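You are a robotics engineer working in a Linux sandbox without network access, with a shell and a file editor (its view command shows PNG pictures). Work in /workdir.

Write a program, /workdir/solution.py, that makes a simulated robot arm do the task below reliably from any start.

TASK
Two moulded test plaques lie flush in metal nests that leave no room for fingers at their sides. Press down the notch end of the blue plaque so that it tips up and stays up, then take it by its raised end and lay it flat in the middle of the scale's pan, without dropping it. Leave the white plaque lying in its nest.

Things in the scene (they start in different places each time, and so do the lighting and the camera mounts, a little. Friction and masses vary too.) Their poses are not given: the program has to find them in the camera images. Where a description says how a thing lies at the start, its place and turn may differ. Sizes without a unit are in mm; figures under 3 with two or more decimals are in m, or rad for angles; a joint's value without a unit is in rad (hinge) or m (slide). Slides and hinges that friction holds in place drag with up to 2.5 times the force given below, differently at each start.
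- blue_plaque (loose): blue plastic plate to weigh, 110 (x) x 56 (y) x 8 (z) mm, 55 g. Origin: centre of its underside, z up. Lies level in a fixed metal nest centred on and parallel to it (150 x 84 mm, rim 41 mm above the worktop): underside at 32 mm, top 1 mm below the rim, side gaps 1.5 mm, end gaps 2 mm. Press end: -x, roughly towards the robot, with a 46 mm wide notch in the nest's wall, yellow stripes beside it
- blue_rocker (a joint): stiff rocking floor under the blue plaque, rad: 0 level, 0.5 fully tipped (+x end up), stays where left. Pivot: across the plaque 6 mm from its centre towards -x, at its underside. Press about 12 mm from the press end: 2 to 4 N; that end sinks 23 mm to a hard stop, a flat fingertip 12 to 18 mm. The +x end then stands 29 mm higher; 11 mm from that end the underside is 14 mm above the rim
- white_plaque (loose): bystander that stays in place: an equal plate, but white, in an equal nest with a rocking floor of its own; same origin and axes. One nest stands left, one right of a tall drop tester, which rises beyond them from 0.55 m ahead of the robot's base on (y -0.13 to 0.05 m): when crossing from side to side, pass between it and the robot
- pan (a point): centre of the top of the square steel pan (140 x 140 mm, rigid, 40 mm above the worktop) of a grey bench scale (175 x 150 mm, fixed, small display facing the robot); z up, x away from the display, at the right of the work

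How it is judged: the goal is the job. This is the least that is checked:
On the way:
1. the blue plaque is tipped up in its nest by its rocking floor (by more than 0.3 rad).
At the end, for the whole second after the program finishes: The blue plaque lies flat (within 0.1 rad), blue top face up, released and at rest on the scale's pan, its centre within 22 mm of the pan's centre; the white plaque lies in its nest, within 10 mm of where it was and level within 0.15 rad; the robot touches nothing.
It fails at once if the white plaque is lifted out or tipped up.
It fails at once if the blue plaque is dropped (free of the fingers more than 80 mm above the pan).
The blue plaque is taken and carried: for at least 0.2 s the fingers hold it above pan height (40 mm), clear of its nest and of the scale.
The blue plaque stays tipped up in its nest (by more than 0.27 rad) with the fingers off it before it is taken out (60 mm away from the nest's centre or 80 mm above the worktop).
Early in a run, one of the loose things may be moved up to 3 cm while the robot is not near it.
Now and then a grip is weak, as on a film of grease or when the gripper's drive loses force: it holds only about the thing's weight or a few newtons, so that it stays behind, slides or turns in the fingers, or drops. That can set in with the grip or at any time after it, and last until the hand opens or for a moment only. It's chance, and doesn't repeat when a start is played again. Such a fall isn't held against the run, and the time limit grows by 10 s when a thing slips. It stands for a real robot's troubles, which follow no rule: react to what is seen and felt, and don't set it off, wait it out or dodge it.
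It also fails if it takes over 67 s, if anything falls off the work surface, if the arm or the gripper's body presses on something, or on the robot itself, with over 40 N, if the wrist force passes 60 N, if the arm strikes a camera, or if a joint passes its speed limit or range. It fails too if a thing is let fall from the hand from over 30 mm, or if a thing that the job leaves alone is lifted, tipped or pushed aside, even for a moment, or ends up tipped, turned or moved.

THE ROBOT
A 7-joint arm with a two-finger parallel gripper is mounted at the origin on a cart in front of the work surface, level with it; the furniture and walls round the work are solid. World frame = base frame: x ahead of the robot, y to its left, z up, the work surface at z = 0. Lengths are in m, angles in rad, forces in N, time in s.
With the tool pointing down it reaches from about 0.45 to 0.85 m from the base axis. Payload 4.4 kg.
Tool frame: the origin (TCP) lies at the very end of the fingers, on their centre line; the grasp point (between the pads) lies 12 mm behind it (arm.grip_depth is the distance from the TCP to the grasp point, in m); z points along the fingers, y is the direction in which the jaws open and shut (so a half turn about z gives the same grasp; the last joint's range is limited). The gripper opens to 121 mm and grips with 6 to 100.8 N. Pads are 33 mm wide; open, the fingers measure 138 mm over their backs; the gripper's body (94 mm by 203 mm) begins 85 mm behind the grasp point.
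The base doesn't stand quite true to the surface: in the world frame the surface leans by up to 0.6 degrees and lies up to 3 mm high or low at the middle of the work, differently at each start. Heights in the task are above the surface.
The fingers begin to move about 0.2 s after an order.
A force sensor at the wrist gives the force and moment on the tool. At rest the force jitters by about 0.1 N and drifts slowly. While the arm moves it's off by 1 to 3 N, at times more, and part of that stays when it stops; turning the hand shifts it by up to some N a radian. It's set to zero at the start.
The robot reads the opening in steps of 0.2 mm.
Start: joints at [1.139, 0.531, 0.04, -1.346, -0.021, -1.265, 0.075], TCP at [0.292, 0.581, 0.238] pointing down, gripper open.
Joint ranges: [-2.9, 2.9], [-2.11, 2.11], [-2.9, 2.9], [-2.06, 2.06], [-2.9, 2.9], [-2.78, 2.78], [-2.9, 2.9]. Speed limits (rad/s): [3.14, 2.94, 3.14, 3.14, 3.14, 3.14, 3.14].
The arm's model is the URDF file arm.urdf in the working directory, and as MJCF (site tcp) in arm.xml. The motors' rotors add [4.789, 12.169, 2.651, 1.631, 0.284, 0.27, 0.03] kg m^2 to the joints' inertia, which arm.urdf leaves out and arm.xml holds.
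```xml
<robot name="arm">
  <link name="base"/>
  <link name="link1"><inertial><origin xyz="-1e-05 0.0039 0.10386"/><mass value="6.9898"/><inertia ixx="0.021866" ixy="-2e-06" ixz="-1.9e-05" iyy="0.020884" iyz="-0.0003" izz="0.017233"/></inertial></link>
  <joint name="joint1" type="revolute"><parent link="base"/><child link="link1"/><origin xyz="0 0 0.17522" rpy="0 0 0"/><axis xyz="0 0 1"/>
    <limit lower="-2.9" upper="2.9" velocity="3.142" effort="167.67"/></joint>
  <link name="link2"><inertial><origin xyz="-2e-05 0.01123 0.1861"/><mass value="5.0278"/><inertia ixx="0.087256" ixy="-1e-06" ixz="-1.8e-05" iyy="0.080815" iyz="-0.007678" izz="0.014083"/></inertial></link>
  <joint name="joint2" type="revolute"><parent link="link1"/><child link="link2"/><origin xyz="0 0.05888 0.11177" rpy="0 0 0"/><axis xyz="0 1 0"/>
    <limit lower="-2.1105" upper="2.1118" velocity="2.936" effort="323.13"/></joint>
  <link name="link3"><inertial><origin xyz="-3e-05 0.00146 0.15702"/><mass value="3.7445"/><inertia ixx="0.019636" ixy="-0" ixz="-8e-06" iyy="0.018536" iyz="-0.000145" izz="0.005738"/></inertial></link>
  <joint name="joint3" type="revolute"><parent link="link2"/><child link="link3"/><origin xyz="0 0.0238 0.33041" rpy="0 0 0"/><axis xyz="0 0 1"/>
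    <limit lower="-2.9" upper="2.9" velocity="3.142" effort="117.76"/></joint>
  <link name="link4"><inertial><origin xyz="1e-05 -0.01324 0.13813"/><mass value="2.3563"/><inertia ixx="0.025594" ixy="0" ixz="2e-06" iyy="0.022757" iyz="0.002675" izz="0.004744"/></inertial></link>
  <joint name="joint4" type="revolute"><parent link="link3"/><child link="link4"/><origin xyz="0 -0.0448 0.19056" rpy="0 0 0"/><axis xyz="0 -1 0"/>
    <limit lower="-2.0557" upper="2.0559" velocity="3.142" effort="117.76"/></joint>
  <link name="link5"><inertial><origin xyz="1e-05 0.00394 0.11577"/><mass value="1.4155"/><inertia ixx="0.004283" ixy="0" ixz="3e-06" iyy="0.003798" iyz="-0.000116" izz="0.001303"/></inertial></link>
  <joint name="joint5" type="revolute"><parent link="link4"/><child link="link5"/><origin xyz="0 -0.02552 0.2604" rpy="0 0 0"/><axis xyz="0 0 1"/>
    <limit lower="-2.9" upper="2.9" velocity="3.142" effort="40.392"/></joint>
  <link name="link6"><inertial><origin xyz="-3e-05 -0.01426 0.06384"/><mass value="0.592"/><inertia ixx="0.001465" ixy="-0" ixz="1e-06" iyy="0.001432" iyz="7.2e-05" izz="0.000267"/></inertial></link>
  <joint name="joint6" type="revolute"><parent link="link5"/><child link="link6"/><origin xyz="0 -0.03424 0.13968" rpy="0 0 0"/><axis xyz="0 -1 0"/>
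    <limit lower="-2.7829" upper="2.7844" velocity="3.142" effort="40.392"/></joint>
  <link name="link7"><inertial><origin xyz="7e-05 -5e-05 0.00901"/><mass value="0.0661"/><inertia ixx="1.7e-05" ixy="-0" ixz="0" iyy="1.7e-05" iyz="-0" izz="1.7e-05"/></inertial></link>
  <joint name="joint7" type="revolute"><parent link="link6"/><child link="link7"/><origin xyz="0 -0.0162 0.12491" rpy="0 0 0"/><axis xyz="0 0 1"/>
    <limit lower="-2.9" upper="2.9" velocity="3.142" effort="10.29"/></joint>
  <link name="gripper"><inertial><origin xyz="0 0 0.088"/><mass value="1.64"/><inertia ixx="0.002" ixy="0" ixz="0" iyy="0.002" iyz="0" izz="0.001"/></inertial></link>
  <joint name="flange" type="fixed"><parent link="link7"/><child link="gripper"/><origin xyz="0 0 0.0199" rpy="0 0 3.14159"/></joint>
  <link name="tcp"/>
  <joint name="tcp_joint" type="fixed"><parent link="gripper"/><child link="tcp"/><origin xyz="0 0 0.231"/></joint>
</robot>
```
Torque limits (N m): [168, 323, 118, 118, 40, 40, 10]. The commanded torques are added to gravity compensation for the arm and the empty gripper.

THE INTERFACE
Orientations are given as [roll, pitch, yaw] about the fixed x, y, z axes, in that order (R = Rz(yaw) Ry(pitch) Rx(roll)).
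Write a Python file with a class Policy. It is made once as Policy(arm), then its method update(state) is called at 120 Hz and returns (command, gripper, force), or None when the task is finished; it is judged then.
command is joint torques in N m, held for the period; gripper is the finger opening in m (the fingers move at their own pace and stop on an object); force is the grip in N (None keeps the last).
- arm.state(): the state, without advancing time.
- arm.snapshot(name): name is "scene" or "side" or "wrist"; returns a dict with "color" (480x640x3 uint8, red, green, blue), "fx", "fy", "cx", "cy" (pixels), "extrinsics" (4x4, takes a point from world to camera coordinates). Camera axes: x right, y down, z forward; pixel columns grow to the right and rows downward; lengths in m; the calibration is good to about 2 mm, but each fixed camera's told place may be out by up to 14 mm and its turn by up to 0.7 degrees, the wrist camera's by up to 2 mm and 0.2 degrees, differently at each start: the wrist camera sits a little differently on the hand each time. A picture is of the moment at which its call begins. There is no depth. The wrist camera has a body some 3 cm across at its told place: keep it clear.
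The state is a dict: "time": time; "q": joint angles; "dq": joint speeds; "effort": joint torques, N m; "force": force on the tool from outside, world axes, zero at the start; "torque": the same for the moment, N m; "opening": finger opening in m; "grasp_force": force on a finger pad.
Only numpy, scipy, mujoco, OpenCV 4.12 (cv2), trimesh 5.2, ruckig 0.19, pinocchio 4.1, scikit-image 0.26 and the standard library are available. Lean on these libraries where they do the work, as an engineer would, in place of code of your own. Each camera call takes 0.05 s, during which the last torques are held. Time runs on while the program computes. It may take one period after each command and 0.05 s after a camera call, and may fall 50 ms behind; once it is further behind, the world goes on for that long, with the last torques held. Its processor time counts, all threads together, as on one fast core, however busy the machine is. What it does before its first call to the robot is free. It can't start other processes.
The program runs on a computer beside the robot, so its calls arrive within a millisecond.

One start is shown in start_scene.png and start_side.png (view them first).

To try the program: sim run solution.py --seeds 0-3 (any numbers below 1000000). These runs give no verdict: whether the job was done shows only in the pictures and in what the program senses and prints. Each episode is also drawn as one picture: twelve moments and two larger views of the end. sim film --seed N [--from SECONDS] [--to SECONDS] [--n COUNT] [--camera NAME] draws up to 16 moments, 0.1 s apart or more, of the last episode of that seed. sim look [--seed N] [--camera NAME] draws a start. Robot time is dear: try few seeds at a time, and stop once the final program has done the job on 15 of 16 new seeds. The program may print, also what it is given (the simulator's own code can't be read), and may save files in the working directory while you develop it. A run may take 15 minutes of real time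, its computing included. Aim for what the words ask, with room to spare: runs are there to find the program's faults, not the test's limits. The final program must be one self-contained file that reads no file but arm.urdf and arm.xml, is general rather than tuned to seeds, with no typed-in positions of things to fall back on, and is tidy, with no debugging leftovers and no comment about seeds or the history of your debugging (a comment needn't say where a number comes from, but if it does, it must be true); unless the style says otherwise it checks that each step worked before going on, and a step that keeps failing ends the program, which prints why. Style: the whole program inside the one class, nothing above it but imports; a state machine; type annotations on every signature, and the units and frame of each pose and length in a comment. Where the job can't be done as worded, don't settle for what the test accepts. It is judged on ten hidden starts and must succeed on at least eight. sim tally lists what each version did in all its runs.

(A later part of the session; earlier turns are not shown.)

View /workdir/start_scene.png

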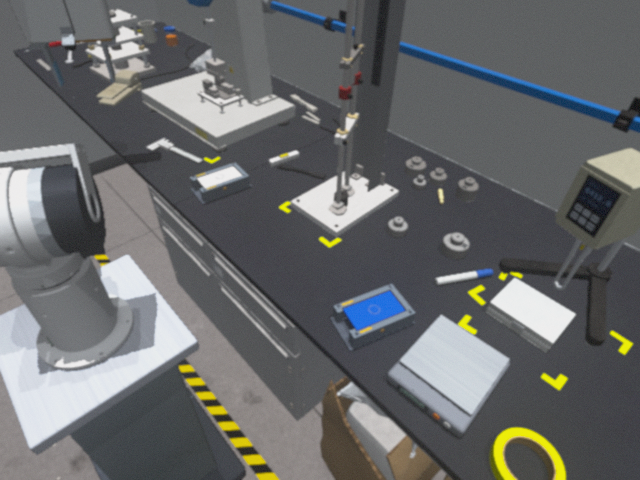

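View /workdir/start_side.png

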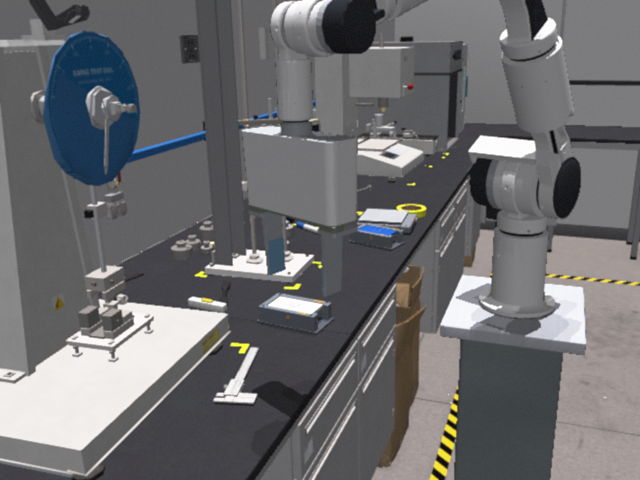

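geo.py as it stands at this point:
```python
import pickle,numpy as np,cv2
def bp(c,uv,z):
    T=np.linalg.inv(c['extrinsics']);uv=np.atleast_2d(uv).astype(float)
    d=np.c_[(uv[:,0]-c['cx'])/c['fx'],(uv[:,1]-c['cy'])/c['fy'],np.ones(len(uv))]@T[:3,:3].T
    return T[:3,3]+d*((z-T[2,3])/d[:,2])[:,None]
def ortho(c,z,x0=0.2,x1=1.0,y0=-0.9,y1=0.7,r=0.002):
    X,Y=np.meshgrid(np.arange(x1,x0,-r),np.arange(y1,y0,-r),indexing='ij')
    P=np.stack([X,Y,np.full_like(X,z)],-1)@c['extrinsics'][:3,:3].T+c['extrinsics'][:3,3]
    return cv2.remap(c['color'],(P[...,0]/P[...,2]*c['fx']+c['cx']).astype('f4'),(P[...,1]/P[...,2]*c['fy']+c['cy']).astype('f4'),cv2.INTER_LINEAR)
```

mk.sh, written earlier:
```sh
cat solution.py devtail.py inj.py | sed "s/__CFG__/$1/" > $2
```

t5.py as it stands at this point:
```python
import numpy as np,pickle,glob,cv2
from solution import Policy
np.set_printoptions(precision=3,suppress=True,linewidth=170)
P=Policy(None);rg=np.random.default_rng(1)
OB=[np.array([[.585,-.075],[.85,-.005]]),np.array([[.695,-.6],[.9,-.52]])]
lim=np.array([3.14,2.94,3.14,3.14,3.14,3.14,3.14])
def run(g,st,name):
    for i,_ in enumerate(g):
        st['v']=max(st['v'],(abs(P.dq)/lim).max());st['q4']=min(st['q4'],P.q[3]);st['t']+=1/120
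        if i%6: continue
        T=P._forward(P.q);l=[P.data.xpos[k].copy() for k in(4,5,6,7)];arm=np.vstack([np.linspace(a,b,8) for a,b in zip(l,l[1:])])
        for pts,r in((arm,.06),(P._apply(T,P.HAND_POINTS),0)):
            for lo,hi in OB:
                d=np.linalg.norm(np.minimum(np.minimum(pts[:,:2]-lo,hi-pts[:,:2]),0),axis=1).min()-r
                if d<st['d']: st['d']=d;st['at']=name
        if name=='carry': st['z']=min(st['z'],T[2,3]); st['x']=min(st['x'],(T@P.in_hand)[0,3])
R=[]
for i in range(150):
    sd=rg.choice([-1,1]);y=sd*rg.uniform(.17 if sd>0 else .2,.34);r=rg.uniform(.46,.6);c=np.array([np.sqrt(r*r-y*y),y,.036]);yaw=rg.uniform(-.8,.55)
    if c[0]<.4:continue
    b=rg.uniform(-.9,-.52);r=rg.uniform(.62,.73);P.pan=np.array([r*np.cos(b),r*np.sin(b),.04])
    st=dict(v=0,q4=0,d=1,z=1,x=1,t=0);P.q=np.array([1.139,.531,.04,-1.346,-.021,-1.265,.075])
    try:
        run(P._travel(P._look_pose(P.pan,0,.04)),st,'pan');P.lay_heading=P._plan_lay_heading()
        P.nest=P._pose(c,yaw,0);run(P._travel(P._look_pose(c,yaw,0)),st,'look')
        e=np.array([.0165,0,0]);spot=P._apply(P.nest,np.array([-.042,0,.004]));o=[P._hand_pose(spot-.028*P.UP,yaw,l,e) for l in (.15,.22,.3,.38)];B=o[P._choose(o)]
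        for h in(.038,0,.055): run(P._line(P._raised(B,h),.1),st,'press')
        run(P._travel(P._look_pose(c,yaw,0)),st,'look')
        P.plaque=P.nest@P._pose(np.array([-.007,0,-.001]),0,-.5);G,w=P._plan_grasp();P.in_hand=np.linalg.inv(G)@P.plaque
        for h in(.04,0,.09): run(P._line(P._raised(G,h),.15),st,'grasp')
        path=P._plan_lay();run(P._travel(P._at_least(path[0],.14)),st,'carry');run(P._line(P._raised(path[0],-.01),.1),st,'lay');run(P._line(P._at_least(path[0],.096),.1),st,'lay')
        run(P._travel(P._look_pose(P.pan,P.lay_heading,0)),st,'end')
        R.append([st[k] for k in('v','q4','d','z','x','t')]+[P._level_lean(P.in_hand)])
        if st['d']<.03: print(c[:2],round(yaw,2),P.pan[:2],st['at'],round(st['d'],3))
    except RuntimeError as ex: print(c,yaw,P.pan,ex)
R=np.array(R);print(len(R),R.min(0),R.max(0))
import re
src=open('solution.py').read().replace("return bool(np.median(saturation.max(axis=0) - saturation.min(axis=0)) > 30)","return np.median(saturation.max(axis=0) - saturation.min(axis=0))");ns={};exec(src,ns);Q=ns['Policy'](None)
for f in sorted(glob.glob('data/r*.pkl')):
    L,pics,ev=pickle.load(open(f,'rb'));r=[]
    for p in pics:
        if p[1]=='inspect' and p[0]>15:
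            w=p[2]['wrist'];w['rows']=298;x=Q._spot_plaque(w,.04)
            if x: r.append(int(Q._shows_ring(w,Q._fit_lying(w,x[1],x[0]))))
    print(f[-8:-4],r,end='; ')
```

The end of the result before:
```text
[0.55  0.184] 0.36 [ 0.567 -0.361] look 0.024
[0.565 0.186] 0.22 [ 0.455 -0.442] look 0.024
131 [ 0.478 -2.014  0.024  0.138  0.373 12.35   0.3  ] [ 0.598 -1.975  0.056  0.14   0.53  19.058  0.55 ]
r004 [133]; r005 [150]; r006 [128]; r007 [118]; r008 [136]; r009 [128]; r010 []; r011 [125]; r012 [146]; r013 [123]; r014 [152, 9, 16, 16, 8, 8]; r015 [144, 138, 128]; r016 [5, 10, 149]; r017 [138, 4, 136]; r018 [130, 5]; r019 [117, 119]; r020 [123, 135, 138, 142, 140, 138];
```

```bash
cd /workdir; sed -i 's/saturation.min(axis=0)) > 30)/saturation.min(axis=0)) > 55)/' solution.py; sim run solution.py --seeds 100-115
```

```text
seed 100: ran (19.69 s, 0.33 s of it while the program computed)
  peaks (forces smoothed over 0.04 s; joint_speed as a share of its limit): {'wrist_N': 12.83, 'joint_speed': 0.48}
  printed:
    Done at 18.3 s: the plaque lies 1 mm from the pan's centre
seed 101: ran (22.47 s)
  peaks (forces smoothed over 0.04 s; joint_speed as a share of its limit): {'wrist_N': 12.8, 'joint_speed': 0.61}
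  printed:
    Done at 21.1 s: the plaque lies 0 mm from the pan's centre
seed 102: ran (19.78 s, 0.19 s of it while the program computed)
  peaks (forces smoothed over 0.04 s; joint_speed as a share of its limit): {'wrist_N': 12.78, 'joint_speed': 0.48}
  printed:
    Done at 18.4 s: the plaque lies 2 mm from the pan's centre
seed 103: ran (23.42 s, 0.06 s of it while the program computed)
  peaks (forces smoothed over 0.04 s; joint_speed as a share of its limit): {'wrist_N': 13.52, 'joint_speed': 0.59}
  printed:
    Done at 22.1 s: the plaque lies 1 mm from the pan's centre
seed 104: ran (19.66 s, 0.05 s of it while the program computed)
  peaks (forces smoothed over 0.04 s; joint_speed as a share of its limit): {'wrist_N': 13.36, 'joint_speed': 0.48}
  printed:
    Done at 18.3 s: the plaque lies 1 mm from the pan's centre
seed 105: ran (19.89 s, 0.19 s of it while the program computed)
  peaks (forces smoothed over 0.04 s; joint_speed as a share of its limit): {'wrist_N': 12.23, 'joint_speed': 0.48}
  printed:
    Done at 18.5 s: the plaque lies 1 mm from the pan's centre
seed 106: ran (23.52 s, 0.05 s of it while the program computed)
  peaks (forces smoothed over 0.04 s; joint_speed as a share of its limit): {'wrist_N': 12.42, 'joint_speed': 0.61}
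  printed:
    Done at 22.2 s: the plaque lies 1 mm from the pan's centre
seed 107: ran (19.32 s)
  peaks (forces smoothed over 0.04 s; joint_speed as a share of its limit): {'wrist_N': 12.78, 'joint_speed': 0.48}
  printed:
    Done at 18.0 s: the plaque lies 1 mm from the pan's centre
seed 108: ran (24.57 s, 0.15 s of it while the program computed)
  peaks (forces smoothed over 0.04 s; joint_speed as a share of its limit): {'wrist_N': 13.21, 'joint_speed': 0.48}
  printed:
    12.8 s: the grip is weak: the plaque is put back
    Done at 23.2 s: the plaque lies 2 mm from the pan's centre
seed 109: ran (22.63 s, 0.07 s of it while the program computed)
  peaks (forces smoothed over 0.04 s; joint_speed as a share of its limit): {'wrist_N': 12.43, 'joint_speed': 0.59}
  printed:
    Done at 21.3 s: the plaque lies 2 mm from the pan's centre
seed 110: ran (23.62 s, 0.14 s of it while the program computed)
  peaks (forces smoothed over 0.04 s; joint_speed as a share of its limit): {'wrist_N': 12.91, 'joint_speed': 0.59}
  printed:
    Done at 22.3 s: the plaque lies 1 mm from the pan's centre
seed 111: ran (19.14 s, 0.12 s of it while the program computed)
  peaks (forces smoothed over 0.04 s; joint_speed as a share of its limit): {'wrist_N': 13.76, 'joint_speed': 0.48}
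  printed:
    Done at 17.8 s: the plaque lies 1 mm from the pan's centre
seed 112: ran (19.37 s, 0.05 s of it while the program computed)
  peaks (forces smoothed over 0.04 s; joint_speed as a share of its limit): {'wrist_N': 13.48, 'joint_speed': 0.48}
  printed:
    Done at 18.0 s: the plaque lies 1 mm from the pan's centre
seed 113: ran (19.44 s, 0.12 s of it while the program computed)
  peaks (forces smoothed over 0.04 s; joint_speed as a share of its limit): {'wrist_N': 13.05, 'joint_speed': 0.48}
  printed:
    Done at 18.1 s: the plaque lies 1 mm from the pan's centre
seed 114: ran (22.81 s, 0.06 s of it while the program computed)
  peaks (forces smoothed over 0.04 s; joint_speed as a share of its limit): {'wrist_N': 12.61, 'joint_speed': 0.6}
  printed:
    Done at 21.4 s: the plaque lies 1 mm from the pan's centre
seed 115: ran (21.6 s)
  peaks (forces smoothed over 0.04 s; joint_speed as a share of its limit): {'wrist_N': 11.68, 'joint_speed': 0.61}
  printed:
    Done at 20.2 s: the plaque lies 2 mm from the pan's centre
seed 100 drawn, picture: /workdir/pics/film_38_100.png
seed 101 drawn, picture: /workdir/pics/film_38_101.png
seed 102 drawn, picture: /workdir/pics/film_38_102.png
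seed 103 drawn, picture: /workdir/pics/film_38_103.png
seed 104 drawn, picture: /workdir/pics/film_38_104.png
seed 105 drawn, picture: /workdir/pics/film_38_105.png
seed 106 drawn, picture: /workdir/pics/film_38_106.png
seed 107 drawn, picture: /workdir/pics/film_38_107.png
seed 108 drawn, picture: /workdir/pics/film_38_108.png
seed 109 drawn, picture: /workdir/pics/film_38_109.png
seed 110 drawn, picture: /workdir/pics/film_38_110.png
seed 111 drawn, picture: /workdir/pics/film_38_111.png
seed 112 drawn, picture: /workdir/pics/film_38_112.png
seed 113 drawn, picture: /workdir/pics/film_38_113.png
seed 114 drawn, picture: /workdir/pics/film_38_114.png
seed 115 drawn, picture: /workdir/pics/film_38_115.png
16 run
```

```bash
cd /workdir; python - <<'E'
import cv2,numpy as np
a=[];b=[]
for s in range(100,116):
    im=cv2.imread(f'pics/film_38_{s}.png')
    a.append(im[700:960,150:450]); b.append(cv2.resize(np.hstack([im[60:200,70:260],im[510:650,970:1160]]),None,fx=1.3,fy=1.3))
cv2.imwrite('m.png',np.vstack([np.hstack(a[i:i+4]) for i in range(0,16,4)]))
cv2.imwrite('m2.png',np.vstack([np.hstack(b[i:i+4]) for i in range(0,16,4)]))
E
sim tally; sed -n 268,345p solution.py
```

View /workdir/m.png

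View /workdir/m2.png

```text
versions 1-1: 3 runs
version 2, explore.py: 1 runs, on seeds 1; peak wrist force 8 N, highest fall 0 mm, largest shift of a thing to be left alone 0 mm
version 3, dev.py: 2 runs, on seeds 2-3; peak wrist force 13 N, highest fall 1 mm, largest shift of a thing to be left alone 0 mm
version 4, dev.py: 8 runs, on seeds 4-11; peak wrist force 13 N, highest fall 1 mm, largest shift of a thing to be left alone 0 mm
version 5, inj_flip.py: 1 runs, on seeds 8; peak wrist force 14 N, highest fall 0 mm, largest shift of a thing to be left alone 0 mm
version 6, inj_drop.py: 1 runs, on seeds 9; peak wrist force 12 N, highest fall 79 mm, largest shift of a thing to be left alone 0 mm
version 7, inj_flip.py: 1 runs, on seeds 12; peak wrist force 16 N, highest fall 0 mm, largest shift of a thing to be left alone 0 mm
version 8, inj_drop.py: 1 runs, on seeds 3; peak wrist force 13 N, highest fall 53 mm, largest shift of a thing to be left alone 0 mm
version 9, inj_flip.py: 1 runs, on seeds 10; peak wrist force 13 N, highest fall 0 mm, largest shift of a thing to be left alone 0 mm
version 10, inj_flip.py: 1 runs, on seeds 6; peak wrist force 13 N, highest fall 1 mm, largest shift of a thing to be left alone 0 mm
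version 11, inj_drop.py: 1 runs, on seeds 13; peak wrist force 13 N, highest fall 0 mm, largest shift of a thing to be left alone 0 mm
version 12, inj_drop.py: 1 runs, on seeds 2; peak wrist force 13 N, highest fall 35 mm, largest shift of a thing to be left alone 0 mm
version 13, solution.py as it stands: 16 runs, on seeds 100-115; peak wrist force 14 N, highest fall 1 mm, largest shift of a thing to be left alone 0 mm
    def _state_carry(self) -> Step:
        """Brings the plaque over the pan and measures how it now sits in the fingers."""
        for _ in range(3):
            over = self._at_least(self._raised(self._plan_lay()[0], 0.02), self.CARRY_LEVEL)
            yield from self._travel(over, self._dropped)
            if not self._holding():
                return "lost"
            wrist = yield from self._photograph("wrist")
            if not self._shifted(wrist):
                break
            seen = self._fit_held(wrist)
            turned = abs(self._level_lean(seen) - self._level_lean(self.in_hand))       # rad
            self._report(f"the plaque has shifted in the fingers, and turned {turned:.2f} rad")
            self.in_hand, self.held_patch = seen, self._held_patch(wrist)
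        return "lay"

    def _state_lay(self) -> Step:
        """Lowers the plaque until it or the fingertips touch the pan, and lets go."""
        path = self._plan_lay()
        yield from self._line(self._raised(path[0], self.LEVEL_DOUBT), 0.10, self._dropped)
        self.grip = self.LAY_FORCE
        if len(path) > 1 and self._holding():
            yield from self._follow(path[:-1] + [self._raised(path[-1], self.LEVEL_DOUBT)], 0.05, self._dropped)
        if not self._holding():
            return "lost"
        touched = yield from self._feel(self._raised(path[-1], -self.LEVEL_DOUBT), 0.015, self.TOUCH_FORCE)
        if not touched:
            yield from self._line(self._at_least(path[-1], self.CARRY_LEVEL), 0.10)
            return self._retry("the pan was not felt under the plaque", "carry")
        yield from self._line(self._raised(self._tool(), 0.0003), 0.05)
        yield from self._let_go()
        self.plaque = self._pose(self.pan + self.PLAQUE_HALF[2] * self.UP, self._heading(path[-1]), 0.0)
        return "inspect"

    def _state_turn_over(self) -> Step:
        """Turns over a plaque that a fall has left face down, in two quarter turns of the hand
        between which it stands on its end on the pan."""
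        heading = self._heading(self.plaque)
        if np.cos(heading - self.lay_heading) < 0.0:
            heading += np.pi
        self.plaque = self._pose(self.plaque[:3, 3], heading, 0.0)
        self.held_width = 2 * self.PLAQUE_HALF[1]
        target = self._pinch_pose(self.plaque, self.TURN_LEAN, -self.TURN_X, 0.008)
        if self._overlap(target) > self.MAX_OVERLAP:
            raise RuntimeError("the plaque lies face down, and the fixtures leave no room to turn it over")
        yield from self._straddle(target)
        if not (yield from self._pinch()):
            yield from self._let_go()
            return self._retry("the grip did not take", "inspect")
        standing = self._pose(self.pan + self.PLAQUE_HALF[0] * self.UP, heading, np.pi / 2)   # world pose
        stand = standing @ np.linalg.inv(self.in_hand)      # world pose of the tool
        yield from self._line(self._at_least(self._tool(), stand[2, 3] + 0.015), 0.14)
        yield from self._line(self._raised(stand, 0.015), 0.14)
        touched = yield from self._feel(self._raised(stand, -0.015), 0.025, self.TOUCH_FORCE)
        if not touched or not self._holding():
            return "lost"
        self.plaque = self._tool() @ self.in_hand @ self._pose(np.zeros(3), 0.0, np.pi)
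        return "regrip"

    def _state_regrip(self) -> Step:
        """Takes the standing plaque afresh by its upper end, from the side of its top face."""
        yield from self._release()
        yield from self._line(self._pinch_pose(self.plaque, np.pi / 2 + self.TURN_LEAN, self.TURN_X, 0.003), 0.14)
        if (yield from self._pinch()):
            return "lift"
        return self._retry("the grip did not take", "regrip") if self._holding() else "lost"

    def _state_lost(self) -> Step:
        """The plaque has left the fingers: it is expected below where they held it."""
        centre = (self._tool() @ self.in_hand)[:3, 3]       # m, world
        self.plaque = self._pose(np.array([*centre[:2], self.NEST_LEVEL / 2]), 0.0, 0.0)
        yield from self._let_go()
        return self._retry("the plaque slipped out of the fingers", "inspect")

    # ------------------------------------------------------------------ planning

    def _in_nest(self) -> bool:
        """Whether the plaque lies, level or tipped, in its own nest."""
```

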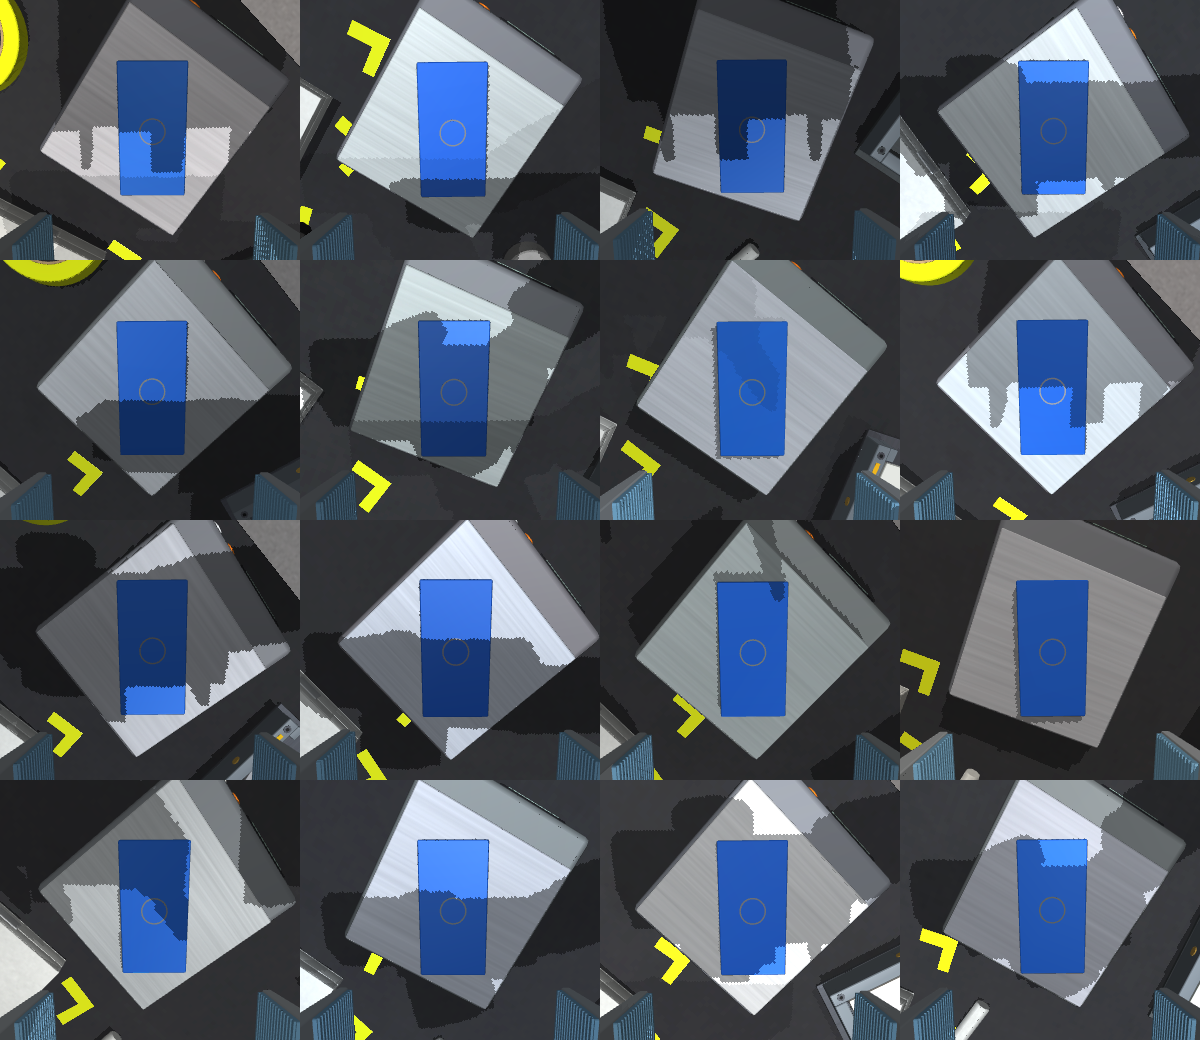

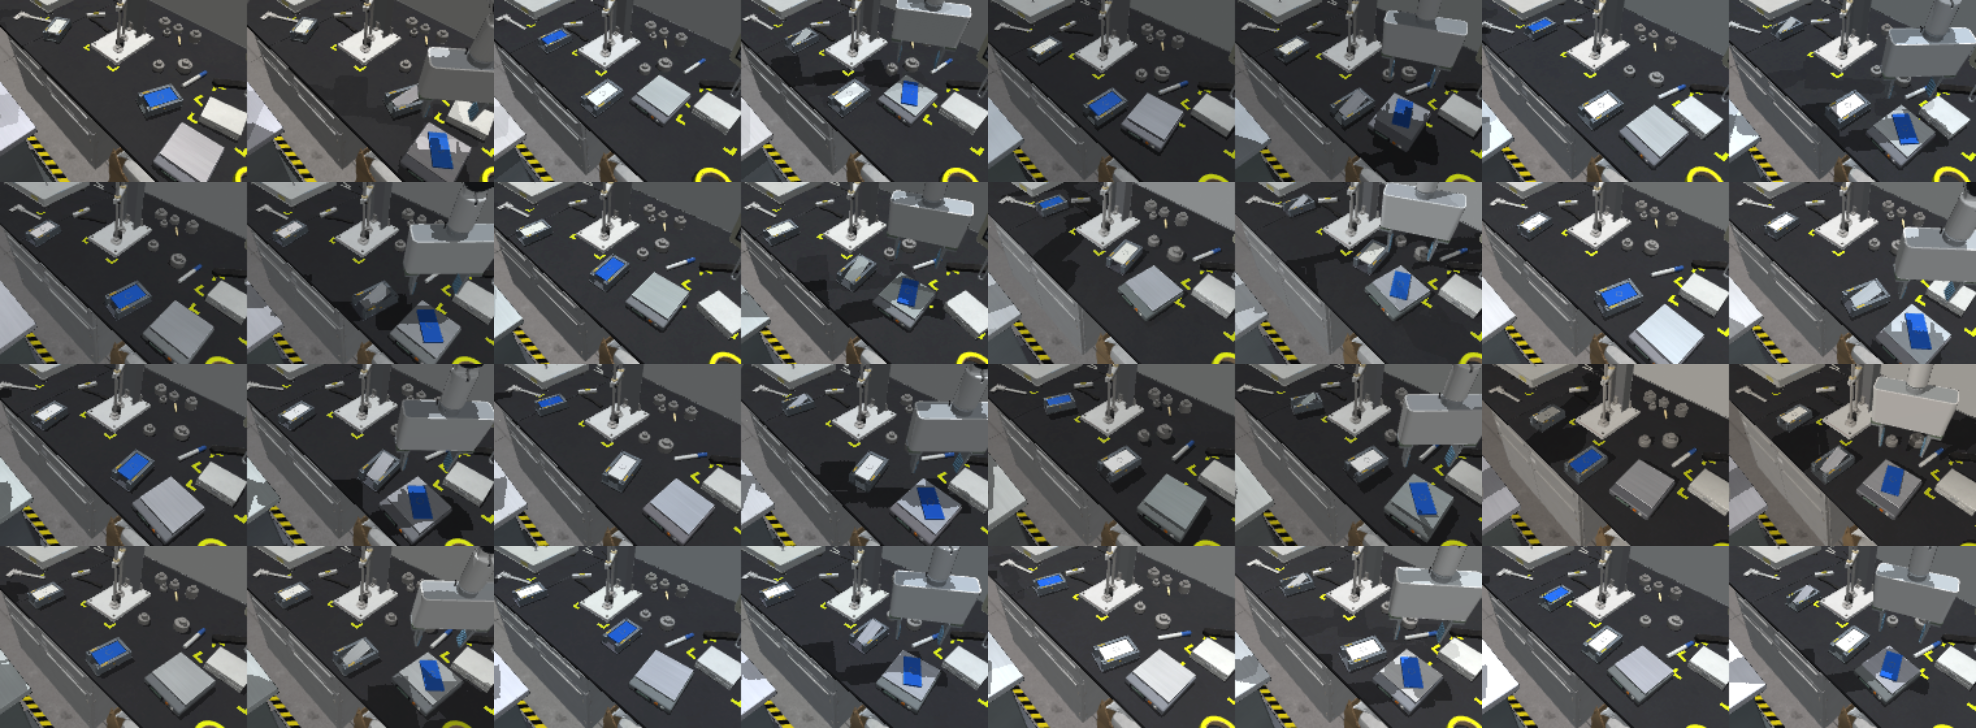

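```bash
cd /workdir; sed -e 's/sd=rg.choice(\[-1,1\]);y=sd\*rg.uniform(.17 if sd>0 else .2,.34);r=rg.uniform(.46,.6)/sd=rg.choice([-1,-1,1]);y=sd*rg.uniform(.15 if sd>0 else .175,.21);r=rg.uniform(.46,.61)/' -e 's/range(150)/range(80)/' -e '/^import re/,$d' t5.py > t6.py; python t6.py; sim look --seed 106 --camera scene; python - <<'E'
import pickle,glob,os,cv2,numpy as np
from geo import *
f=max(glob.glob('pics/look_*'),key=os.path.getmtime);c=pickle.load(open('data/p01.pkl','rb'))['scene'];c['color']=cv2.imread(f)
im=ortho(c,.04)
for x in np.arange(0.3,1,0.1): cv2.putText(im,'%.1f'%x,(0,int((1-x)/.002)),0,.4,(0,0,255))
for y in np.arange(-.8,.7,0.1): cv2.putText(im,'|%.1f'%y,(int((.7-y)/.002),390),0,.4,(0,0,255))
cv2.imwrite('m.png',im)
E
```

View /workdir/m.png

```text
[ 0.567 -0.209] 0.18 [ 0.5   -0.416] grasp 0.026
[ 0.578 -0.181  0.036] -0.10330740951036377 [ 0.451 -0.52   0.04 ] the hand cannot safely reach what lies at [ 0.56  -0.211] m
[ 0.564 -0.196] -0.75 [ 0.513 -0.432] grasp -0.008
[0.535 0.154] 0.35 [ 0.507 -0.405] carry 0.015
[ 0.529 -0.175] 0.17 [ 0.544 -0.358] grasp 0.026
[ 0.557 -0.204] 0.09 [ 0.487 -0.509] grasp 0.022
[ 0.532 -0.186] -0.56 [ 0.454 -0.423] grasp 0.003
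[ 0.542 -0.202] 0.23 [ 0.564 -0.449] carry 0.026
[ 0.545 -0.193] -0.4 [ 0.556 -0.387] press 0.022
[ 0.577 -0.18   0.036] -0.25779109775050135 [ 0.503 -0.506  0.04 ] the hand cannot safely reach what lies at [ 0.538 -0.19 ] m
[ 0.576 -0.189  0.036] 0.04410300396039413 [ 0.545 -0.403  0.04 ] the hand cannot safely reach what lies at [0.441 0.196] m
[ 0.571 -0.189] -0.53 [ 0.609 -0.352] grasp 0.004
[ 0.524 -0.188] -0.29 [ 0.492 -0.463] grasp 0.023
[ 0.574 -0.192] -0.41 [ 0.546 -0.386] carry 0.011
[ 0.567 -0.182  0.036] -0.7772831656817125 [ 0.516 -0.516  0.04 ] the hand cannot safely reach what lies at [ 0.568 -0.189] m
[ 0.532 -0.205] 0.01 [ 0.497 -0.502] grasp 0.029
[0.584 0.155] -0.07 [ 0.557 -0.386] carry 0.0
[ 0.573 -0.191] 0.49 [ 0.574 -0.39 ] carry 0.012
[ 0.565 -0.205] -0.77 [ 0.433 -0.498] press 0.005
[ 0.525 -0.178] 0.03 [ 0.447 -0.55 ] carry 0.015
[0.585 0.154] 0.07 [ 0.565 -0.339] carry 0.0
[0.576 0.174] 0.08 [ 0.489 -0.393] carry 0.007
[ 0.527 -0.177] -0.74 [ 0.404 -0.482] grasp 0.0
[ 0.547 -0.195] -0.44 [ 0.499 -0.506] press 0.023
[ 0.572 -0.188] 0.3 [ 0.554 -0.323] grasp 0.001
[ 0.519 -0.189] -0.46 [ 0.438 -0.51 ] look 0.029
[ 0.534 -0.177] -0.21 [ 0.515 -0.471] grasp 0.009
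[ 0.557 -0.195] -0.53 [ 0.433 -0.503] grasp 0.017
76 [ 0.461 -2.016 -0.008  0.138  0.372 12.55  -0.7  ] [ 0.603 -1.975  0.056  0.14   0.565 23.975  0.7  ]
picture: /workdir/pics/look_9.png
```

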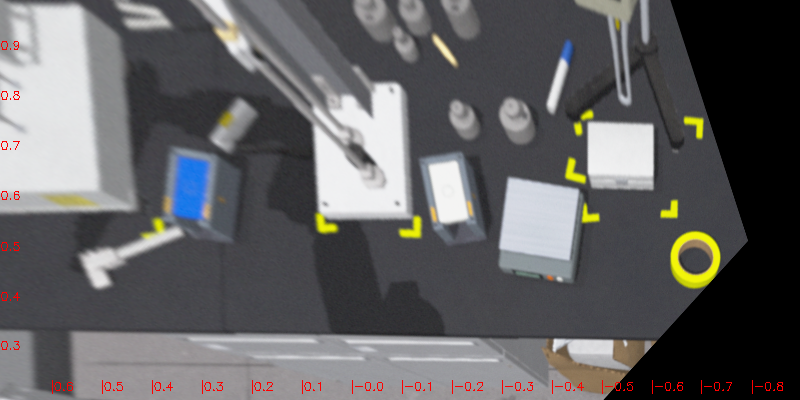

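```bash
cd /workdir; sed -e 's/sd=rg.choice(\[-1,1\]);y=sd\*rg.uniform(.17 if sd>0 else .2,.34);r=rg.uniform(.46,.6)/sd=rg.choice([-1,1]);y=sd*rg.uniform(.17 if sd>0 else .21,.26);r=rg.uniform(.55,.66)/' -e 's/range(150)/range(120)/' -e '/^import re/,$d' -e "s/st\['at'\],round(st\['d'\],3))/st['at'],round(st['d'],3),round(P._level_lean(P.in_hand),2))/" t5.py > t6.py; python t6.py
```

```text
[ 0.619 -0.218] -0.1 [ 0.451 -0.52 ] press 0.024 0.3
[0.595 0.176] 0.35 [ 0.507 -0.405] look 0.003 0.3
[ 0.584 -0.21 ] 0.17 [ 0.544 -0.358] grasp 0.027 -0.3
[0.613 0.189] -0.72 [ 0.532 -0.353] carry 0.028 0.3
[ 0.584 -0.226] -0.56 [ 0.454 -0.423] look 0.026 0.7
[ 0.586 -0.249] 0.23 [ 0.564 -0.449] end 0.027 0.3
[ 0.619 -0.217  0.036] -0.25779109775050135 [ 0.503 -0.506  0.04 ] the hand cannot safely reach what lies at [ 0.585 -0.233] m
[ 0.611 -0.22 ] -0.78 [ 0.516 -0.516] grasp -0.012 -0.7
[0.632 0.177] -0.07 [ 0.557 -0.386] carry 0.0 0.3
[0.532 0.176] 0.5 [ 0.537 -0.378] look 0.024 0.3
[0.632 0.176] 0.07 [ 0.565 -0.339] look 0.0 0.3
[0.566 0.175] -0.04 [ 0.51  -0.399] carry 0.016 0.3
[ 0.583 -0.213] -0.74 [ 0.404 -0.482] grasp -0.007 -0.7
[ 0.595 -0.218] -0.38 [ 0.492 -0.47 ] press 0.029 0.3
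[0.542 0.172] 0.21 [ 0.423 -0.499] carry 0.021 0.3
[0.617 0.178] -0.1 [ 0.447 -0.51 ] carry 0.0 0.3
[0.547 0.17 ] 0.23 [ 0.429 -0.478] carry 0.017 0.3
119 [ 0.478 -1.999 -0.012  0.138  0.372 12.6   -0.7  ] [ 0.599 -1.975  0.056  0.14   0.569 24.55   0.7  ]
```

```bash
cd /workdir; rm -rf probe.py explore.py dev.py devtail.py inj*.py mk.sh t[1-6].py tmp_sol.py v.py kin.py geo.py show.py m.png m2.png data __pycache__; ls; sim tally | tail -1
```

```text
arm.urdf
arm.xml
pics
solution.py
start_scene.png
start_side.png
version 13, solution.py as it stands: 16 runs, on seeds 100-115; peak wrist force 14 N, highest fall 1 mm, largest shift of a thing to be left alone 0 mm
```

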